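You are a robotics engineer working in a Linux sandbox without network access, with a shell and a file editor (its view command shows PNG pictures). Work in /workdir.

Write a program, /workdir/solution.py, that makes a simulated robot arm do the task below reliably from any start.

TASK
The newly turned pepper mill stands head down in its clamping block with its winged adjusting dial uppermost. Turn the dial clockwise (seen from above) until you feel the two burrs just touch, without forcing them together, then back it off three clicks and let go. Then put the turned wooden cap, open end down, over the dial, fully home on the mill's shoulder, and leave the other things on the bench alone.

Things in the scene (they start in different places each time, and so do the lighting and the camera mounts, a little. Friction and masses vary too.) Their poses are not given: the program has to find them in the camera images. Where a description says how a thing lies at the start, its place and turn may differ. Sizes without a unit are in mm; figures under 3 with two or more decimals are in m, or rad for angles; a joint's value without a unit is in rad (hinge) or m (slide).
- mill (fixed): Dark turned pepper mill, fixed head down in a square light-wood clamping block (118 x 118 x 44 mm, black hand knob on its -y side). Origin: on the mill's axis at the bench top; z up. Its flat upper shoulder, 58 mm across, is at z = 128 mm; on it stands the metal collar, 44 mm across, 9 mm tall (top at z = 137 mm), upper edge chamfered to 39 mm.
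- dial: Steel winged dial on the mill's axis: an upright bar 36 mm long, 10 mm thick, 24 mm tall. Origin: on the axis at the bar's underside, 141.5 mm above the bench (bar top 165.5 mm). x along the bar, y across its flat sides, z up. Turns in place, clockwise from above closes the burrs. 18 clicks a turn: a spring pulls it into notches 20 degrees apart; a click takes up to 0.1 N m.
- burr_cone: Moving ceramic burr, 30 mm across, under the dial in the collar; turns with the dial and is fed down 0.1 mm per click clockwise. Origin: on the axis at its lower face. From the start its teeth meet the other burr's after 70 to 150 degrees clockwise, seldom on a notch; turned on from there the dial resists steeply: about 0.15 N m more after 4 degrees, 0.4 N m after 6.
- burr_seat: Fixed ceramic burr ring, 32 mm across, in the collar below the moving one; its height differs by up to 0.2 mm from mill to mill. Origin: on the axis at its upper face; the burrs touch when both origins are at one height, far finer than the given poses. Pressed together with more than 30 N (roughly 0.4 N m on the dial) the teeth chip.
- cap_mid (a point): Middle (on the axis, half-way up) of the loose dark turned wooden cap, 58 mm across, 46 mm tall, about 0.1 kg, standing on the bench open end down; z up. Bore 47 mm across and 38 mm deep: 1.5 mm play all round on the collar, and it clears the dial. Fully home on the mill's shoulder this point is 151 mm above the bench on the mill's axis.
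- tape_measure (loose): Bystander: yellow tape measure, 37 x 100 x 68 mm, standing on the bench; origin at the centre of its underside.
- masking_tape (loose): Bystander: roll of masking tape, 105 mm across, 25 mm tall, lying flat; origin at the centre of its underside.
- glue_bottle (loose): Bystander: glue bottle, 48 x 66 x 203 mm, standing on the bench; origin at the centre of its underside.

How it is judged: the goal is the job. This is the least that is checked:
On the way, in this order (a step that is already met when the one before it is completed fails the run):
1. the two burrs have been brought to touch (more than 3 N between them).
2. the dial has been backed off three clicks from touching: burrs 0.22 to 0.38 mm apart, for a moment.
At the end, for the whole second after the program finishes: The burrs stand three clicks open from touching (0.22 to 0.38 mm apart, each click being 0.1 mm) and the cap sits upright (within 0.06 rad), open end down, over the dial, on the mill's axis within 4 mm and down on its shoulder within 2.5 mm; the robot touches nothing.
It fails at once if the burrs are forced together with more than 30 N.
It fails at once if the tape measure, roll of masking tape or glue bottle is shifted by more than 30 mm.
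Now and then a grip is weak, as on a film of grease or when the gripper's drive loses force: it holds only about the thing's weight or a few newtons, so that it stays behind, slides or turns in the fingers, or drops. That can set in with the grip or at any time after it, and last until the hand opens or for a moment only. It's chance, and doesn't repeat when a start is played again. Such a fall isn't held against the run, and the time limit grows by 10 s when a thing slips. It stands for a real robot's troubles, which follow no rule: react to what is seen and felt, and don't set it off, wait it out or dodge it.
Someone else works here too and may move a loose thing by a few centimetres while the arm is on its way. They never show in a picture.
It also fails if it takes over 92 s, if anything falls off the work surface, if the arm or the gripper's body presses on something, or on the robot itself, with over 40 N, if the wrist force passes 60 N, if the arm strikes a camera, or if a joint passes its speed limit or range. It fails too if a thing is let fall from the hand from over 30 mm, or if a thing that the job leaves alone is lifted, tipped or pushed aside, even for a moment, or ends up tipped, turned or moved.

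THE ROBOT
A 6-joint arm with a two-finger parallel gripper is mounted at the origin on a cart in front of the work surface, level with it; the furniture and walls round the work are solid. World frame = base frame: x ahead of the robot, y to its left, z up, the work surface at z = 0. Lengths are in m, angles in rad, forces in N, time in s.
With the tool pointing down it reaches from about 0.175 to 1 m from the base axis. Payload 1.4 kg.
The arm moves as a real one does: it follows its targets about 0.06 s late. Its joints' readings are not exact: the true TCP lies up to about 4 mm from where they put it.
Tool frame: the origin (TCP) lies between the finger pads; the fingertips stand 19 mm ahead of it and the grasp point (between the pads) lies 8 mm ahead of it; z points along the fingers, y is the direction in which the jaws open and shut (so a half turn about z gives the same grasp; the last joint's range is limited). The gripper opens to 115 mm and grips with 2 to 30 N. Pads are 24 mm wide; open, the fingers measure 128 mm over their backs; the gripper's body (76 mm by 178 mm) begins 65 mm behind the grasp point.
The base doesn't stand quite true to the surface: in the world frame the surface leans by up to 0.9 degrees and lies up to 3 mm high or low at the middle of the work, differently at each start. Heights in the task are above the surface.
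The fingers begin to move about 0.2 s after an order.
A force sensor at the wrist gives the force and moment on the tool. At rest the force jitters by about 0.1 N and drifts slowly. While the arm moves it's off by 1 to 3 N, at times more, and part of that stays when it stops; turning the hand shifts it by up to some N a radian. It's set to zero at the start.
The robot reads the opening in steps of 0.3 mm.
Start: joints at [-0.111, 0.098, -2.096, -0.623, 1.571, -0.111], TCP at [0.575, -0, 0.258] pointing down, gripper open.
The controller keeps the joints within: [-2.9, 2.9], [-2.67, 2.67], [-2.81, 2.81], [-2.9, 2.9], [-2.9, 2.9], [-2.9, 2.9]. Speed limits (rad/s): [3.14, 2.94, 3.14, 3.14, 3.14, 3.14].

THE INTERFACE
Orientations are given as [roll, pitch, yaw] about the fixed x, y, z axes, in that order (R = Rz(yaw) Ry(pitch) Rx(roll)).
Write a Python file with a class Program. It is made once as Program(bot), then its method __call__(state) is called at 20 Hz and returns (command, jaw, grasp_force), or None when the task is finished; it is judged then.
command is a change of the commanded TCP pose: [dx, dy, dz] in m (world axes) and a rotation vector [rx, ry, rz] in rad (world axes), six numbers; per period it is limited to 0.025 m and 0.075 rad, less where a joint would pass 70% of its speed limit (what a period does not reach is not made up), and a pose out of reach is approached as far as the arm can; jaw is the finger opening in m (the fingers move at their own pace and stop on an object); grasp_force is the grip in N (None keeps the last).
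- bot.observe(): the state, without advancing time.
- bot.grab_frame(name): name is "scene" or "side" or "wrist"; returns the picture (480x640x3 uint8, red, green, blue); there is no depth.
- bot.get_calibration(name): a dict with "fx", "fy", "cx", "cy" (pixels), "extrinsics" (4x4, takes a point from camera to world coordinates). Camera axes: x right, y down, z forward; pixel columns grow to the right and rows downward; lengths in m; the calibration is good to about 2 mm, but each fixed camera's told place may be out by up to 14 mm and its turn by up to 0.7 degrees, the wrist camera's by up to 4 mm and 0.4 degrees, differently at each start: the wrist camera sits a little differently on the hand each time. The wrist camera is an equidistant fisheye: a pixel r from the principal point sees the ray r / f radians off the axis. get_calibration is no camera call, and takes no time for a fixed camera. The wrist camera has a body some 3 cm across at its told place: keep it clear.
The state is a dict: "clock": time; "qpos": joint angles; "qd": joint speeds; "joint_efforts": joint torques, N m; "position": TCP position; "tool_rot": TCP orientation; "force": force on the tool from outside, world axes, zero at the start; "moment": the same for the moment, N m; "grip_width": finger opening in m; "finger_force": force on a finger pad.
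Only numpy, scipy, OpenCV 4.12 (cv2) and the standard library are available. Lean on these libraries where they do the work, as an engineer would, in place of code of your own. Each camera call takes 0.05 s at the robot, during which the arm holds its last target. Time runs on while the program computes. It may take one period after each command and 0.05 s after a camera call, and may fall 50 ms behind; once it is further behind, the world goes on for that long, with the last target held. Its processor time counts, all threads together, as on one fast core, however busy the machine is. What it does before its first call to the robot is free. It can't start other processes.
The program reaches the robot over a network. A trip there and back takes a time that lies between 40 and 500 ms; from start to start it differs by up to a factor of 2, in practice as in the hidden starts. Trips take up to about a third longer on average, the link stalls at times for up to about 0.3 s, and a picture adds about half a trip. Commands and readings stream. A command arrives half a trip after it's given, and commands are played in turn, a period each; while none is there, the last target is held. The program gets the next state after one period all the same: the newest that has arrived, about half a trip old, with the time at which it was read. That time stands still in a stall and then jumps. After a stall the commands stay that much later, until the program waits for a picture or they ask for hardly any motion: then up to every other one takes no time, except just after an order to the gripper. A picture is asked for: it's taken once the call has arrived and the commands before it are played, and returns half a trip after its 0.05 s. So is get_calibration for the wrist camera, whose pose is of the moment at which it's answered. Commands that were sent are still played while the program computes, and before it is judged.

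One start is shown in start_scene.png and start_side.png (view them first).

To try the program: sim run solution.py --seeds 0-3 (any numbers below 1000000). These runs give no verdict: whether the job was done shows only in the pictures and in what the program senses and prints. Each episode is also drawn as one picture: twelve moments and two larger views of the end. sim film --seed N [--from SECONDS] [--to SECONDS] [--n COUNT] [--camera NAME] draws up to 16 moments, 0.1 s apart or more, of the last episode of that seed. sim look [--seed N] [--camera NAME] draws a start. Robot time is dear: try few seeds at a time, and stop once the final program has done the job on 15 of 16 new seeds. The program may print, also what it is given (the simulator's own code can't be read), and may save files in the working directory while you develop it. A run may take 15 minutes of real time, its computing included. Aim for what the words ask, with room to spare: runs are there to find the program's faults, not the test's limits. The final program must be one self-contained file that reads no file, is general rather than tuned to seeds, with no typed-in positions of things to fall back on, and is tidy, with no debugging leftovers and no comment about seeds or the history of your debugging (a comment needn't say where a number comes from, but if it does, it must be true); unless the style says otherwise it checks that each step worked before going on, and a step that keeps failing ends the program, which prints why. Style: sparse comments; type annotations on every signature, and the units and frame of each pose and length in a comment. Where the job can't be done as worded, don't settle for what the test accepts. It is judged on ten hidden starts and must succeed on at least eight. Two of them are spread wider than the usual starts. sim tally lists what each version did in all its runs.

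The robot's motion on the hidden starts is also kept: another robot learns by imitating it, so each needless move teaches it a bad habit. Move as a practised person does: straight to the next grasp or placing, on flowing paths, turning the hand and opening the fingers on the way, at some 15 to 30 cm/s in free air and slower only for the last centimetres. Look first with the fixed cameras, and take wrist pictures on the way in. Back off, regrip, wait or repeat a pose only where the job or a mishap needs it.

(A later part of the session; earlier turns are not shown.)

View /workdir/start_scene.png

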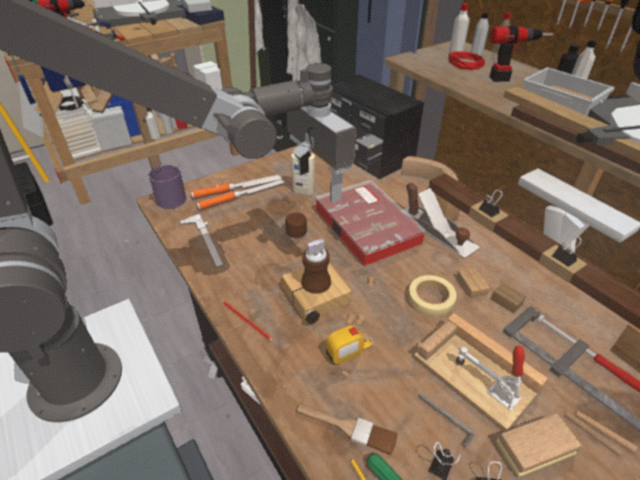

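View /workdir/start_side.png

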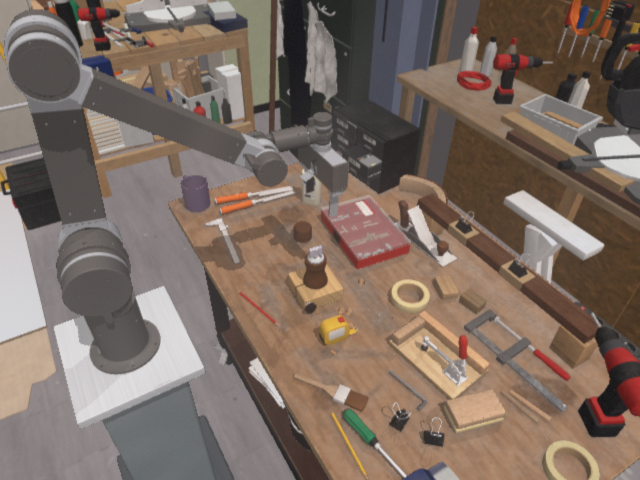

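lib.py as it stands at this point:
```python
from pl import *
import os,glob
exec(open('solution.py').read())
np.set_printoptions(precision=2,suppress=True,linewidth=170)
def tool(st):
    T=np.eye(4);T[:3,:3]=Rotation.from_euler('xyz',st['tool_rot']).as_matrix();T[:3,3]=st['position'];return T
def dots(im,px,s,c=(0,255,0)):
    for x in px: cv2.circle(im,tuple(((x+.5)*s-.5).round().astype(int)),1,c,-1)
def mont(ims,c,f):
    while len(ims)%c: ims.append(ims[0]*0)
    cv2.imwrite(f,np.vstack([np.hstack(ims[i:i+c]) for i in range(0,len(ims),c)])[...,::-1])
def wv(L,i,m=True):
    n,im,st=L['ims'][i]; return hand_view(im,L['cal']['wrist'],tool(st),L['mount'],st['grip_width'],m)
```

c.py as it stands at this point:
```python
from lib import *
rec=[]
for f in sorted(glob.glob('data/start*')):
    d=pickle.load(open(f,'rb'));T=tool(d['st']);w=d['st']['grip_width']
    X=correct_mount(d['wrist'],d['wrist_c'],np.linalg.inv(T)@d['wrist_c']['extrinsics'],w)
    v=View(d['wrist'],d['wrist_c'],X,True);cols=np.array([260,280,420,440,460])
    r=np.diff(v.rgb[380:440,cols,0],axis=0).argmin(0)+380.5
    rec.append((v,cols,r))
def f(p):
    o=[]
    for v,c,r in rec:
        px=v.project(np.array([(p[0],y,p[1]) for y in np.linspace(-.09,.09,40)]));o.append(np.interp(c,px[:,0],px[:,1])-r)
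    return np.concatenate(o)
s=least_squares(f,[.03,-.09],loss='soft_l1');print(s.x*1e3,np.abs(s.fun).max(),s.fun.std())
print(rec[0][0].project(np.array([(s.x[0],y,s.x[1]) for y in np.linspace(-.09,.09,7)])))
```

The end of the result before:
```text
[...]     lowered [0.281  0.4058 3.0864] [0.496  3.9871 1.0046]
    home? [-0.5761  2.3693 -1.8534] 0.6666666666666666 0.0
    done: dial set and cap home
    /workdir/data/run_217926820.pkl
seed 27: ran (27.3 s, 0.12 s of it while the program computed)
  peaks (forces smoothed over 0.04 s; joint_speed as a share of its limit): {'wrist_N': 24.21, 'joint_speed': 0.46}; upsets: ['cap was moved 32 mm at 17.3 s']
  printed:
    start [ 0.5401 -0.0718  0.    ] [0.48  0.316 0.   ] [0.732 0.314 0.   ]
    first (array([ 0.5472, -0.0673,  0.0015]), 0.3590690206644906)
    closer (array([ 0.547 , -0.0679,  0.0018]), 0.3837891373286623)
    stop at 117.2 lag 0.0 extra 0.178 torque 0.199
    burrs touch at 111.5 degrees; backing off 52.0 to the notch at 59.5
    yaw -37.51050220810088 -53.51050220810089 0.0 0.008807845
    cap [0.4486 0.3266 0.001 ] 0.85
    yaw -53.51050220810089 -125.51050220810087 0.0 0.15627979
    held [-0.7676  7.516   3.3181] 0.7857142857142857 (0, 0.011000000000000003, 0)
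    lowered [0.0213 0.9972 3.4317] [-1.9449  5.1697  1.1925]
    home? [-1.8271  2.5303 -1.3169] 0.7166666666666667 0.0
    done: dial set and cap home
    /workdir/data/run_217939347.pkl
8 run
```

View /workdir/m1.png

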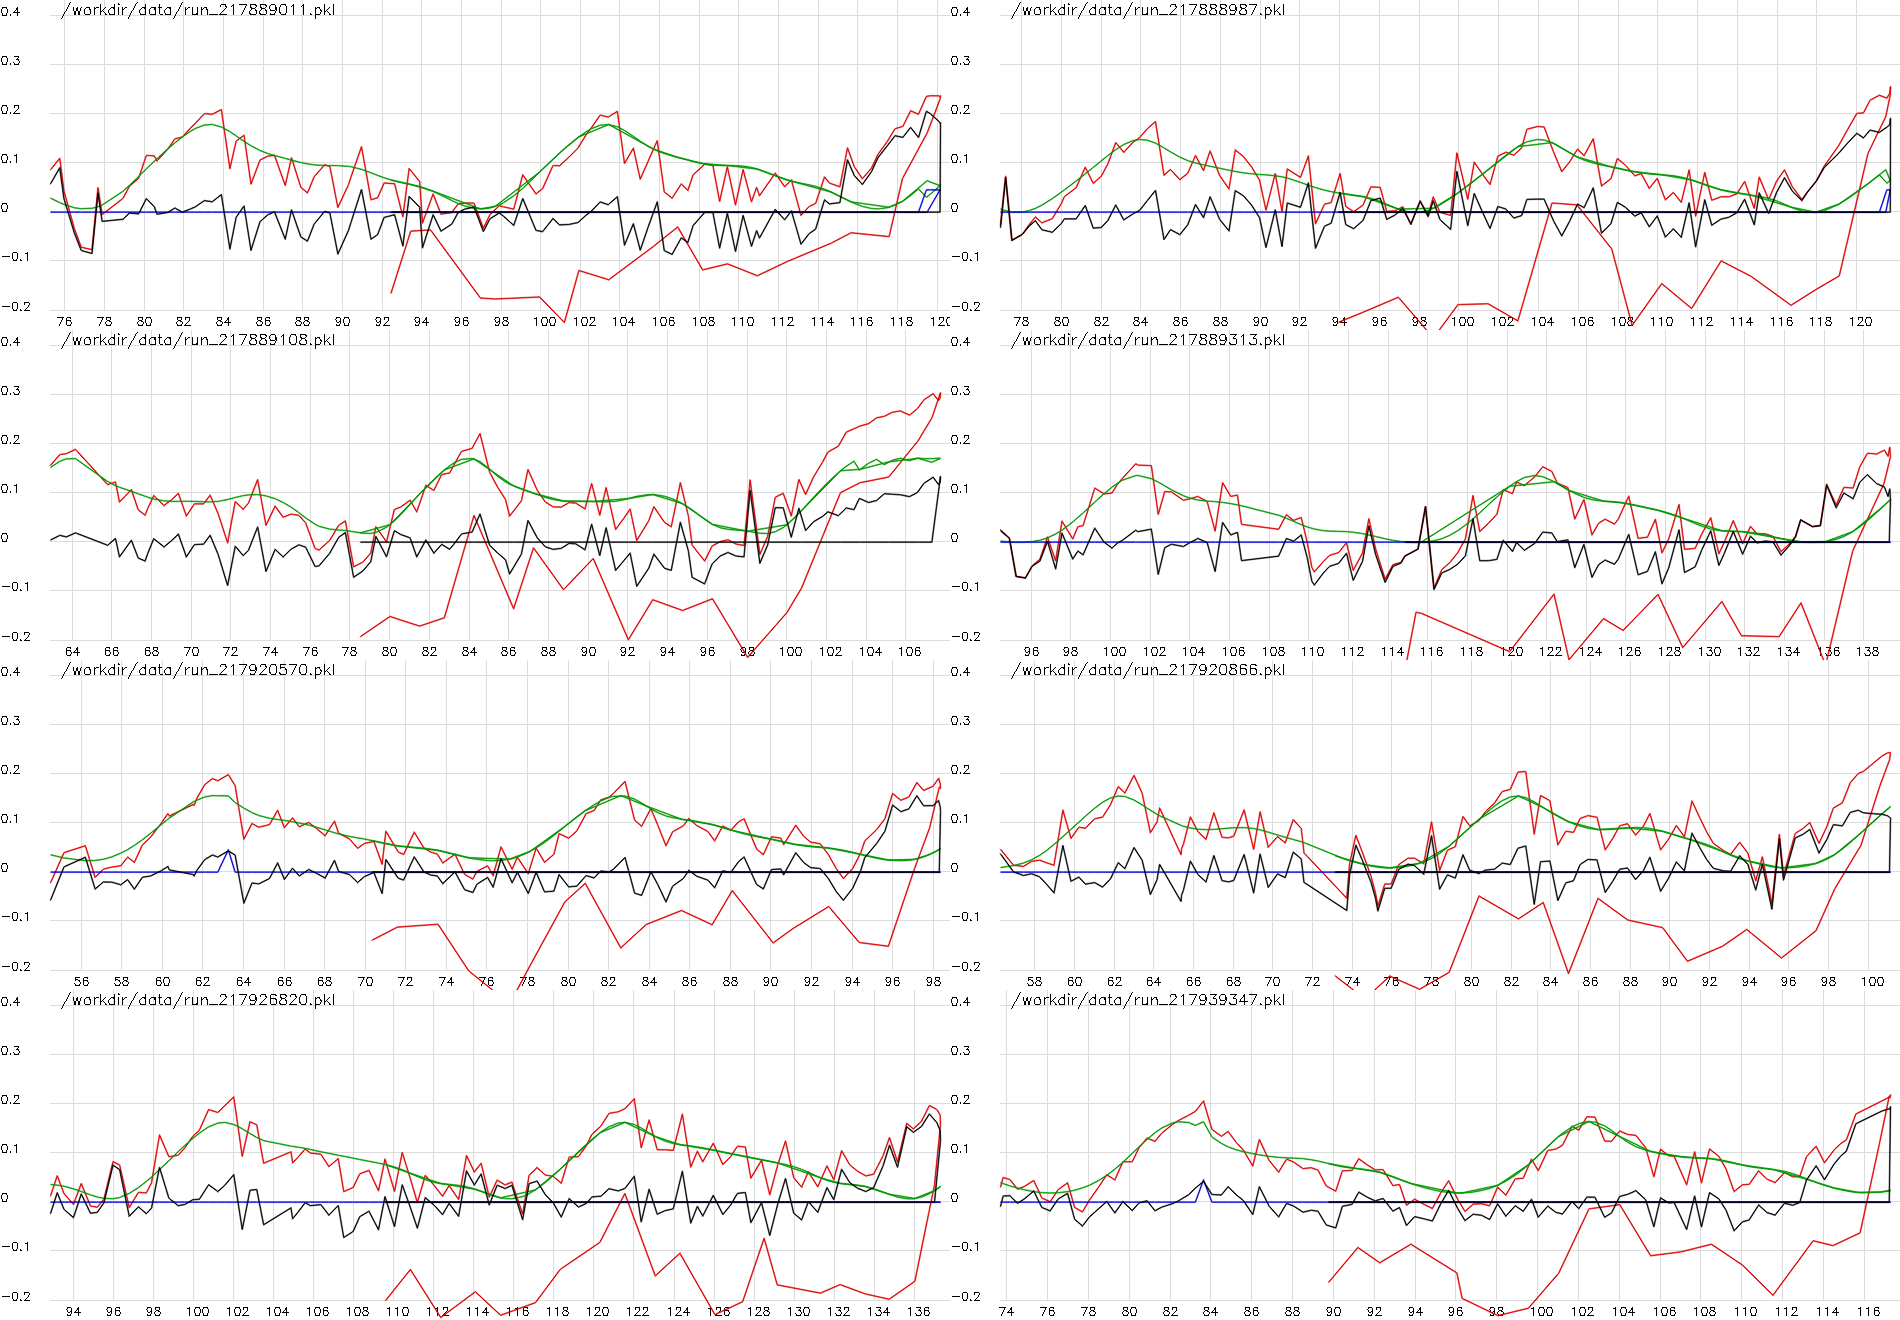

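```bash
cd /workdir; cat > c.py <<'E'
from lib import *
ims=[]
for f,I in (('217889108',(4,6,7,8,9,13,14)),('217889011',(4,)),('217889313',(2,4)),('217939347',(2,4))):
    L,o=load(f'data/run_{f}.pkl');print(len(L['ims']))
    ims+=[L['ims'][i][1] for i in I]
mont(ims,3,'m1.png')
E
python c.py
```

View /workdir/m1.png

```text
15
7
7
7
```

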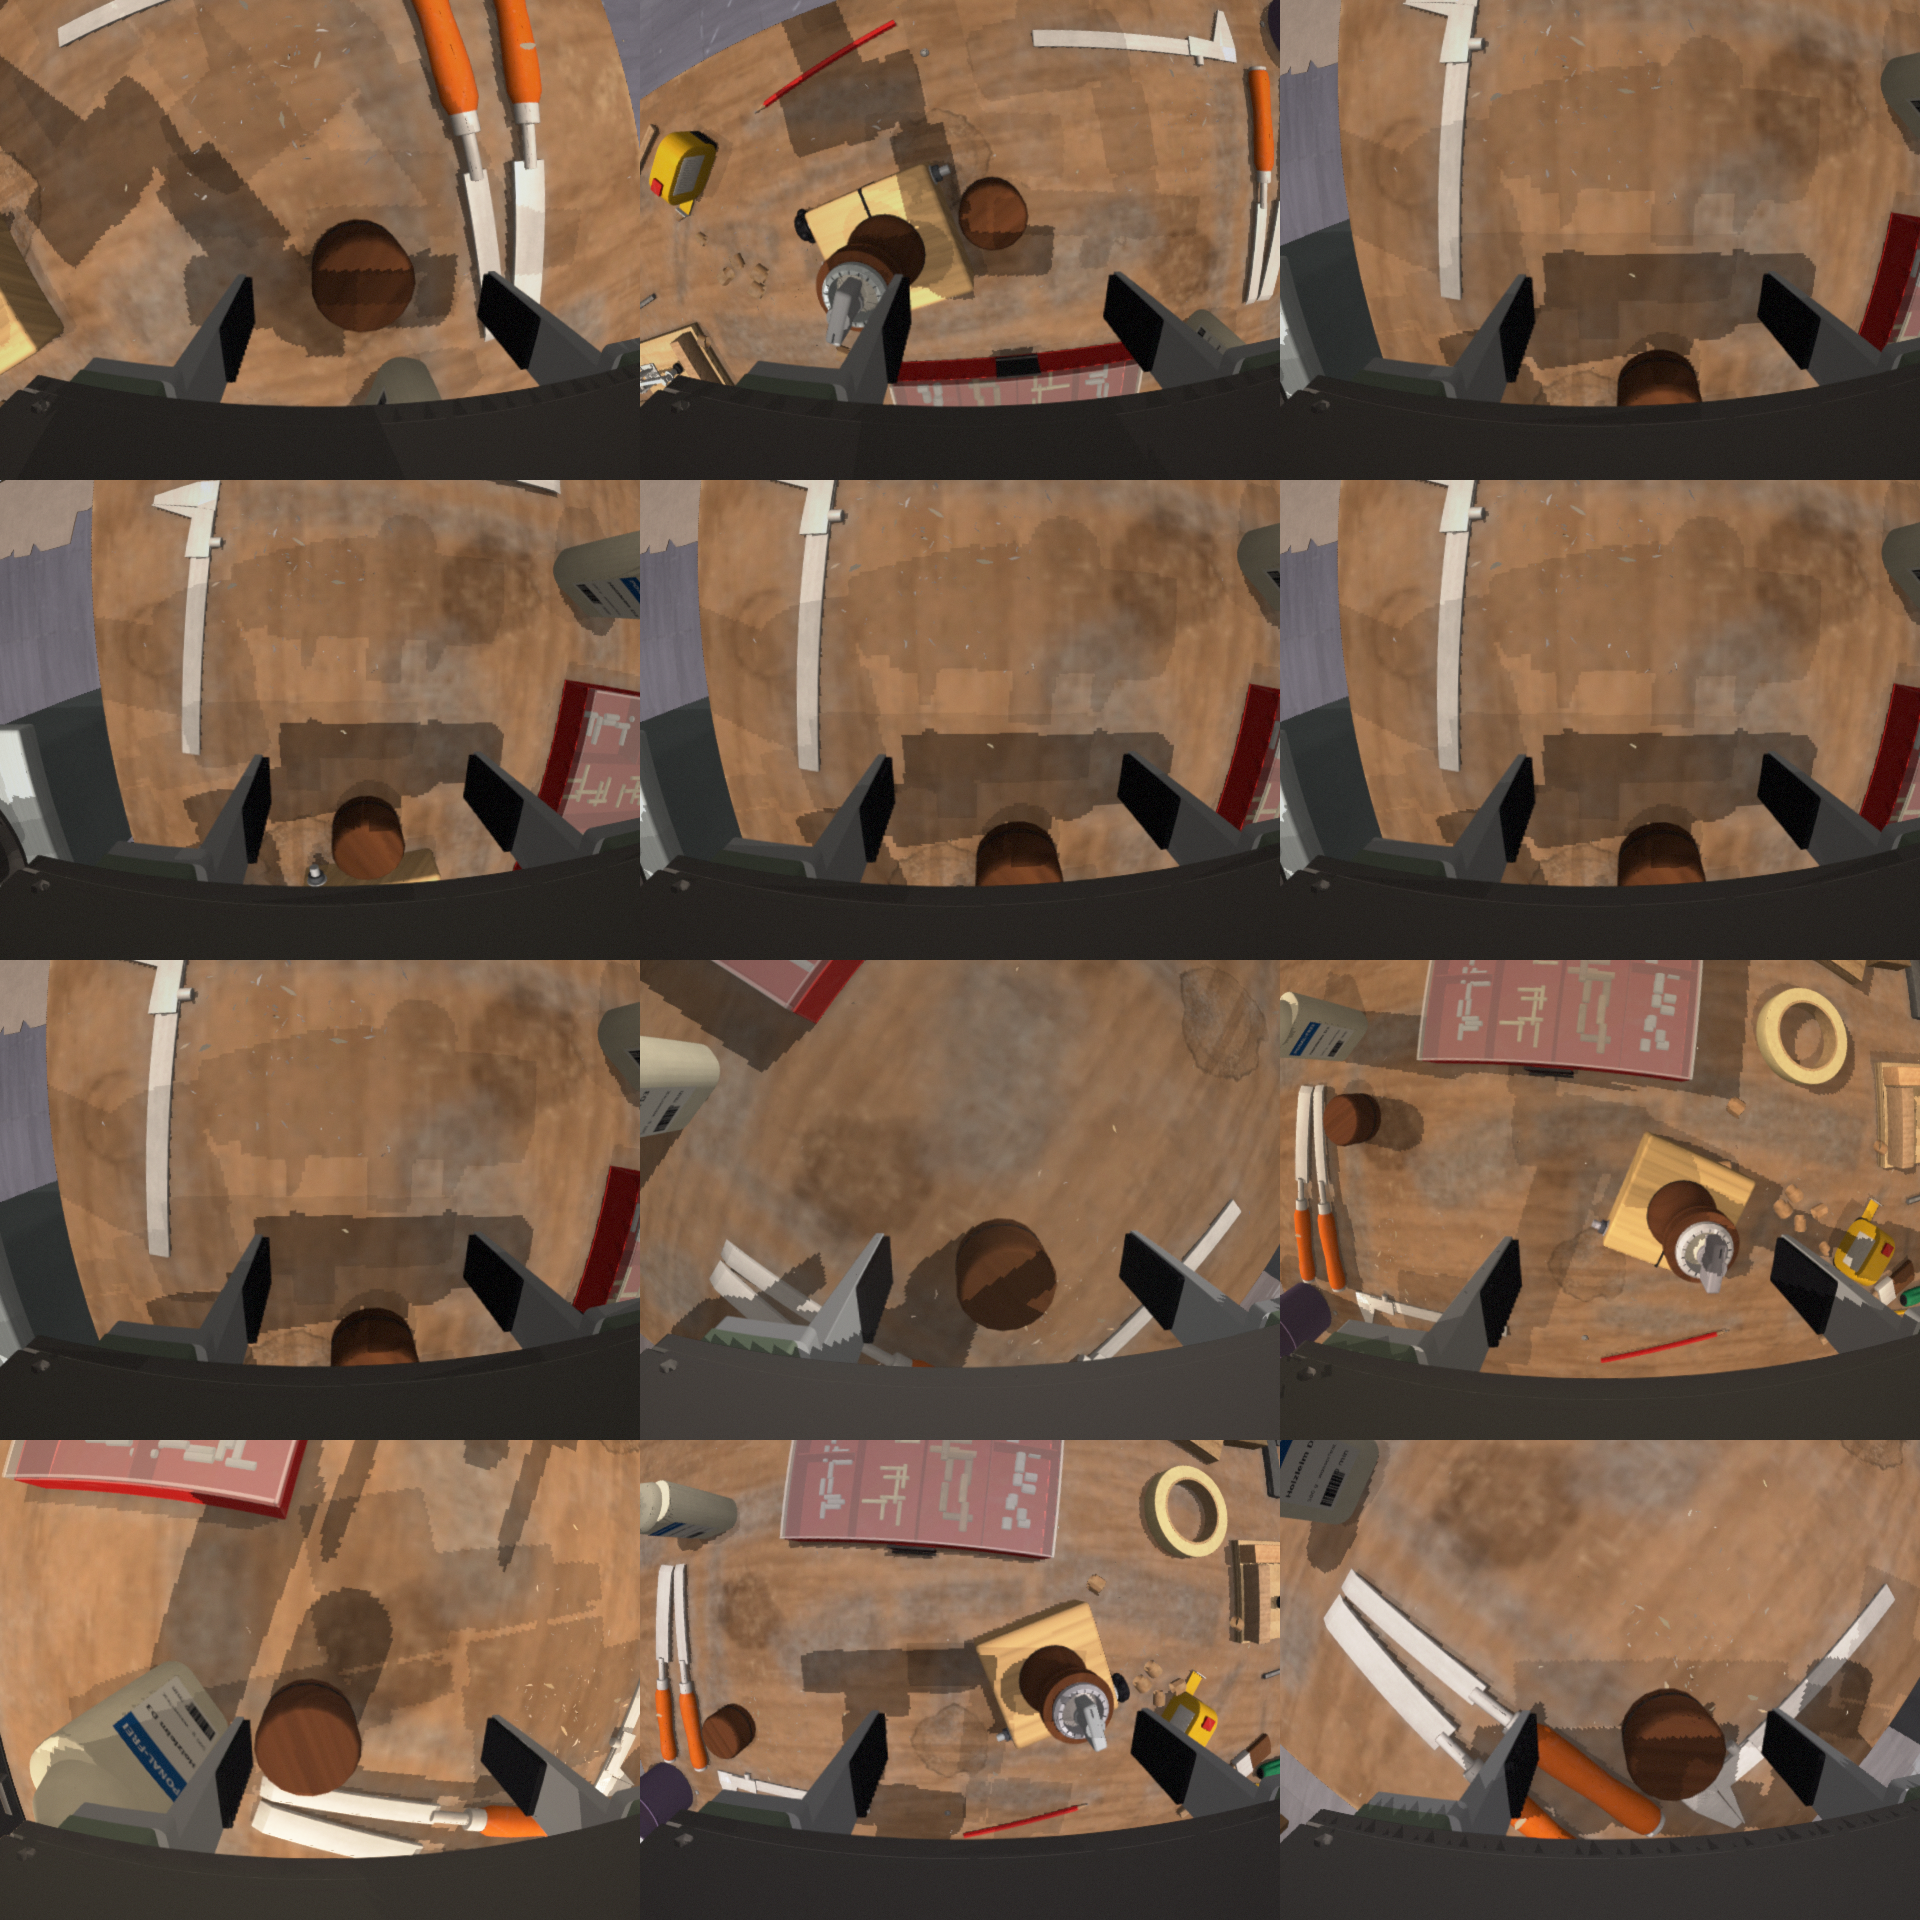

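```bash
cd /workdir; cat > c.py <<'E'
from lib import *
import builtins
R=[]
for f in sorted(glob.glob('data/run_2177141*')+glob.glob('data/run_21788*')+glob.glob('data/run_2179*')):
    L,o=load(f)
    if len(L['ims'])!=7: continue
    mill=measure_dial(wv(L,3),L['ims'][3][2]['position']*[1,1,0])[0]
    held=(o['open']==0)&(abs(o['grip_width']-.058)<.005);k=np.where(held)[0];kk=np.arange(k[0],k[-1]+6)
    zg=o['position'][k[0],2];zc=o['position'][k[-1]:k[-1]+4,2].min()
    R.append((L,mill,zg,zc,[wv(L,4),wv(L,5,False),wv(L,6)]))
for r,h,c,b in((.0285,.004,.003,0),(.0285,.005,.003,.002),(.0287,.006,.003,.002),(.0287,.007,.005,.002),(.0284,.004,.003,.004)):
    CAP=rings((r,b),(r,.046-h),(r-c,.046));out=[]
    for L,mill,zg,zc,V in R:
        off=zc-mill[2]-.128
        c0=spot_cap([V[0]],grid_around(np.r_[L['ims'][4][2]['position'][:2],mill[2]],.08,.003),mill)
        low=(CAP[:,2]<.01)[:,None]*UP
        p,q=fit_outline(V[0],cap_channel(V[0]),lambda p:[CAP+p[:3]+low*p[3]],np.r_[c0,.002],np.array([.01,.01,.002,.003]),(10,5,3))
        print=lambda *a:0;rim,t=measure_held_cap(V[1],tool(L['ims'][5][2]));print=builtins.print
        p3,q3=fit_outline(V[2],cap_channel(V[2]),lambda p:[CAP+p],mill+UP*.128,np.array([.01,.01,.002]),(10,5,3))
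        d=tool(L['ims'][6][2])[:3,:3].T@(p3-mill-UP*.128)
        out.append([(p[2]-(zg-off))*1e3,p[3]*1e3,q,(rim[2]-off)*1e3,np.degrees(t),*d*1e3,q3])
    print((r,h,c,b),'hov z,bot,q | held z,tilt | fin xyz q\n',np.mean(out,0),'\n',np.std(out,0))
ims=[]
S=[(L['ims'][2][1],L['cal']['wrist'],tool(L['ims'][2][2]),L['mount'],m) for L,m,*_ in R]
for f in sorted(glob.glob('data/start*')):
    d=pickle.load(open(f,'rb'));T=tool(d['st']);w=d['st']['grip_width']
    S.append((d['wrist'],d['wrist_c'],T,correct_mount(d['wrist'],d['wrist_c'],np.linalg.inv(T)@d['wrist_c']['extrinsics'],w),spot_mill([View(d[n],d[n+'_c'],d[n+'_c']['extrinsics']).classify() for n in('scene','side')])))
pickle.dump(S,open('S.pkl','wb'))
for im,c,T,X,m in S:
    v=hand_view(im,c,T,X,.115);lg=np.log(v.rgb+4);rg=lg[...,0]-lg[...,1]
    b=v.project(grid(*SEARCH_AREA,.015));b=b[sample(v.clear,b)>.5];x=rg/np.median(sample(rg,b))
    ims.append(np.hstack([im[:400,:200],np.dstack([ramp(x,.55,.35)*v.clear*255]*3).astype(np.uint8)[:400,:200]])[::2,::2])
mont(ims,9,'m1.png')
E
python c.py
```

View /workdir/m1.png

```text
held [6.58 5.41 3.17] 0.75 (0, 0.011000000000000003, 0)
held [0.03 9.32 2.57] 0.7666666666666667 (0, 0.011000000000000003, 0)
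held [-0.05 10.24  2.35] 0.8392857142857143 (0, 0.011000000000000003, 0)
held [-0.13  8.75  3.54] 0.7169811320754716 (0, 0.011000000000000003, 0)
held [-1.07  9.92  2.8 ] 0.7666666666666667 (0, 0.011000000000000003, 0)
held [-0.61 14.22  2.37] 0.8166666666666667 (0, 0.011000000000000003, 0)
held [ 0.56 12.17  2.04] 0.85 (0, 0.011000000000000003, 0)
held [-0.17  8.61  2.63] 0.6730769230769231 (0, 0.011000000000000003, 0)
held [-1.62 11.87  2.62] 0.8 (0, 0.011000000000000003, 0)
held [-2.84 12.61  4.05] 0.8166666666666667 (0, 0.011000000000000003, 0)
held [-0.77  7.52  3.32] 0.7857142857142857 (0, 0.011000000000000003, 0)
(0.0285, 0.004, 0.003, 0) hov z,bot,q | held z,tilt | fin xyz q
 [-0.97  5.04  0.91 -1.06  2.86 -1.28  0.3   1.65  0.7 ] 
 [1.85 3.81 0.04 1.69 0.57 1.57 1.29 0.79 0.03]
held [6.58 5.41 3.17] 0.75 (0, 0.011000000000000003, 0)
held [0.03 9.32 2.57] 0.7666666666666667 (0, 0.011000000000000003, 0)
held [-0.05 10.24  2.35] 0.8392857142857143 (0, 0.011000000000000003, 0)
held [-0.13  8.75  3.54] 0.7169811320754716 (0, 0.011000000000000003, 0)
held [-1.07  9.92  2.8 ] 0.7666666666666667 (0, 0.011000000000000003, 0)
held [-0.61 14.22  2.37] 0.8166666666666667 (0, 0.011000000000000003, 0)
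held [ 0.56 12.17  2.04] 0.85 (0, 0.011000000000000003, 0)
held [-0.17  8.61  2.63] 0.6730769230769231 (0, 0.011000000000000003, 0)
held [-1.62 11.87  2.62] 0.8 (0, 0.011000000000000003, 0)
held [-2.84 12.61  4.05] 0.8166666666666667 (0, 0.011000000000000003, 0)
held [-0.77  7.52  3.32] 0.7857142857142857 (0, 0.011000000000000003, 0)
(0.0285, 0.005, 0.003, 0.002) hov z,bot,q | held z,tilt | fin xyz q
 [-0.    4.06  0.91 -1.06  2.86 -1.4   0.34  0.85  0.7 ] 
 [1.81 4.03 0.04 1.69 0.57 1.59 1.3  0.79 0.03]
held [6.58 5.41 3.17] 0.75 (0, 0.011000000000000003, 0)
held [0.03 9.32 2.57] 0.7666666666666667 (0, 0.011000000000000003, 0)
held [-0.05 10.24  2.35] 0.8392857142857143 (0, 0.011000000000000003, 0)
held [-0.13  8.75  3.54] 0.7169811320754716 (0, 0.011000000000000003, 0)
held [-1.07  9.92  2.8 ] 0.7666666666666667 (0, 0.011000000000000003, 0)
held [-0.61 14.22  2.37] 0.8166666666666667 (0, 0.011000000000000003, 0)
held [ 0.56 12.17  2.04] 0.85 (0, 0.011000000000000003, 0)
held [-0.17  8.61  2.63] 0.6730769230769231 (0, 0.011000000000000003, 0)
held [-1.62 11.87  2.62] 0.8 (0, 0.011000000000000003, 0)
held [-2.84 12.61  4.05] 0.8166666666666667 (0, 0.011000000000000003, 0)
held [-0.77  7.52  3.32] 0.7857142857142857 (0, 0.011000000000000003, 0)
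(0.0287, 0.006, 0.003, 0.002) hov z,bot,q | held z,tilt | fin xyz q
 [-0.32  3.97  0.92 -1.06  2.86 -1.7   0.44  1.12  0.7 ] 
 [1.77 3.95 0.04 1.69 0.57 1.56 1.31 0.8  0.04]
held [6.58 5.41 3.17] 0.75 (0, 0.011000000000000003, 0)
held [0.03 9.32 2.57] 0.7666666666666667 (0, 0.011000000000000003, 0)
held [-0.05 10.24  2.35] 0.8392857142857143 (0, 0.011000000000000003, 0)
held [-0.13  8.75  3.54] 0.7169811320754716 (0, 0.011000000000000003, 0)
held [-1.07  9.92  2.8 ] 0.7666666666666667 (0, 0.011000000000000003, 0)
held [-0.61 14.22  2.37] 0.8166666666666667 (0, 0.011000000000000003, 0)
held [ 0.56 12.17  2.04] 0.85 (0, 0.011000000000000003, 0)
held [-0.17  8.61  2.63] 0.6730769230769231 (0, 0.011000000000000003, 0)
held [-1.62 11.87  2.62] 0.8 (0, 0.011000000000000003, 0)
held [-2.84 12.61  4.05] 0.8166666666666667 (0, 0.011000000000000003, 0)
held [-0.77  7.52  3.32] 0.7857142857142857 (0, 0.011000000000000003, 0)
(0.0287, 0.007, 0.005, 0.002) hov z,bot,q | held z,tilt | fin xyz q
 [ 0.92  3.09  0.85 -1.06  2.86 -1.93  0.52  0.2   0.71] 
 [1.97 4.31 0.23 1.69 0.57 1.6  1.32 0.84 0.03]
held [6.58 5.41 3.17] 0.75 (0, 0.011000000000000003, 0)
held [0.03 9.32 2.57] 0.7666666666666667 (0, 0.011000000000000003, 0)
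held [-0.05 10.24  2.35] 0.8392857142857143 (0, 0.011000000000000003, 0)
held [-0.13  8.75  3.54] 0.7169811320754716 (0, 0.011000000000000003, 0)
held [-1.07  9.92  2.8 ] 0.7666666666666667 (0, 0.011000000000000003, 0)
held [-0.61 14.22  2.37] 0.8166666666666667 (0, 0.011000000000000003, 0)
held [ 0.56 12.17  2.04] 0.85 (0, 0.011000000000000003, 0)
held [-0.17  8.61  2.63] 0.6730769230769231 (0, 0.011000000000000003, 0)
held [-1.62 11.87  2.62] 0.8 (0, 0.011000000000000003, 0)
held [-2.84 12.61  4.05] 0.8166666666666667 (0, 0.011000000000000003, 0)
held [-0.77  7.52  3.32] 0.7857142857142857 (0, 0.011000000000000003, 0)
(0.0284, 0.004, 0.003, 0.004) hov z,bot,q | held z,tilt | fin xyz q
 [-0.22  3.6   0.92 -1.06  2.86 -1.13  0.24  1.2   0.7 ] 
 [1.78 4.36 0.04 1.69 0.57 1.56 1.29 0.79 0.03]
```

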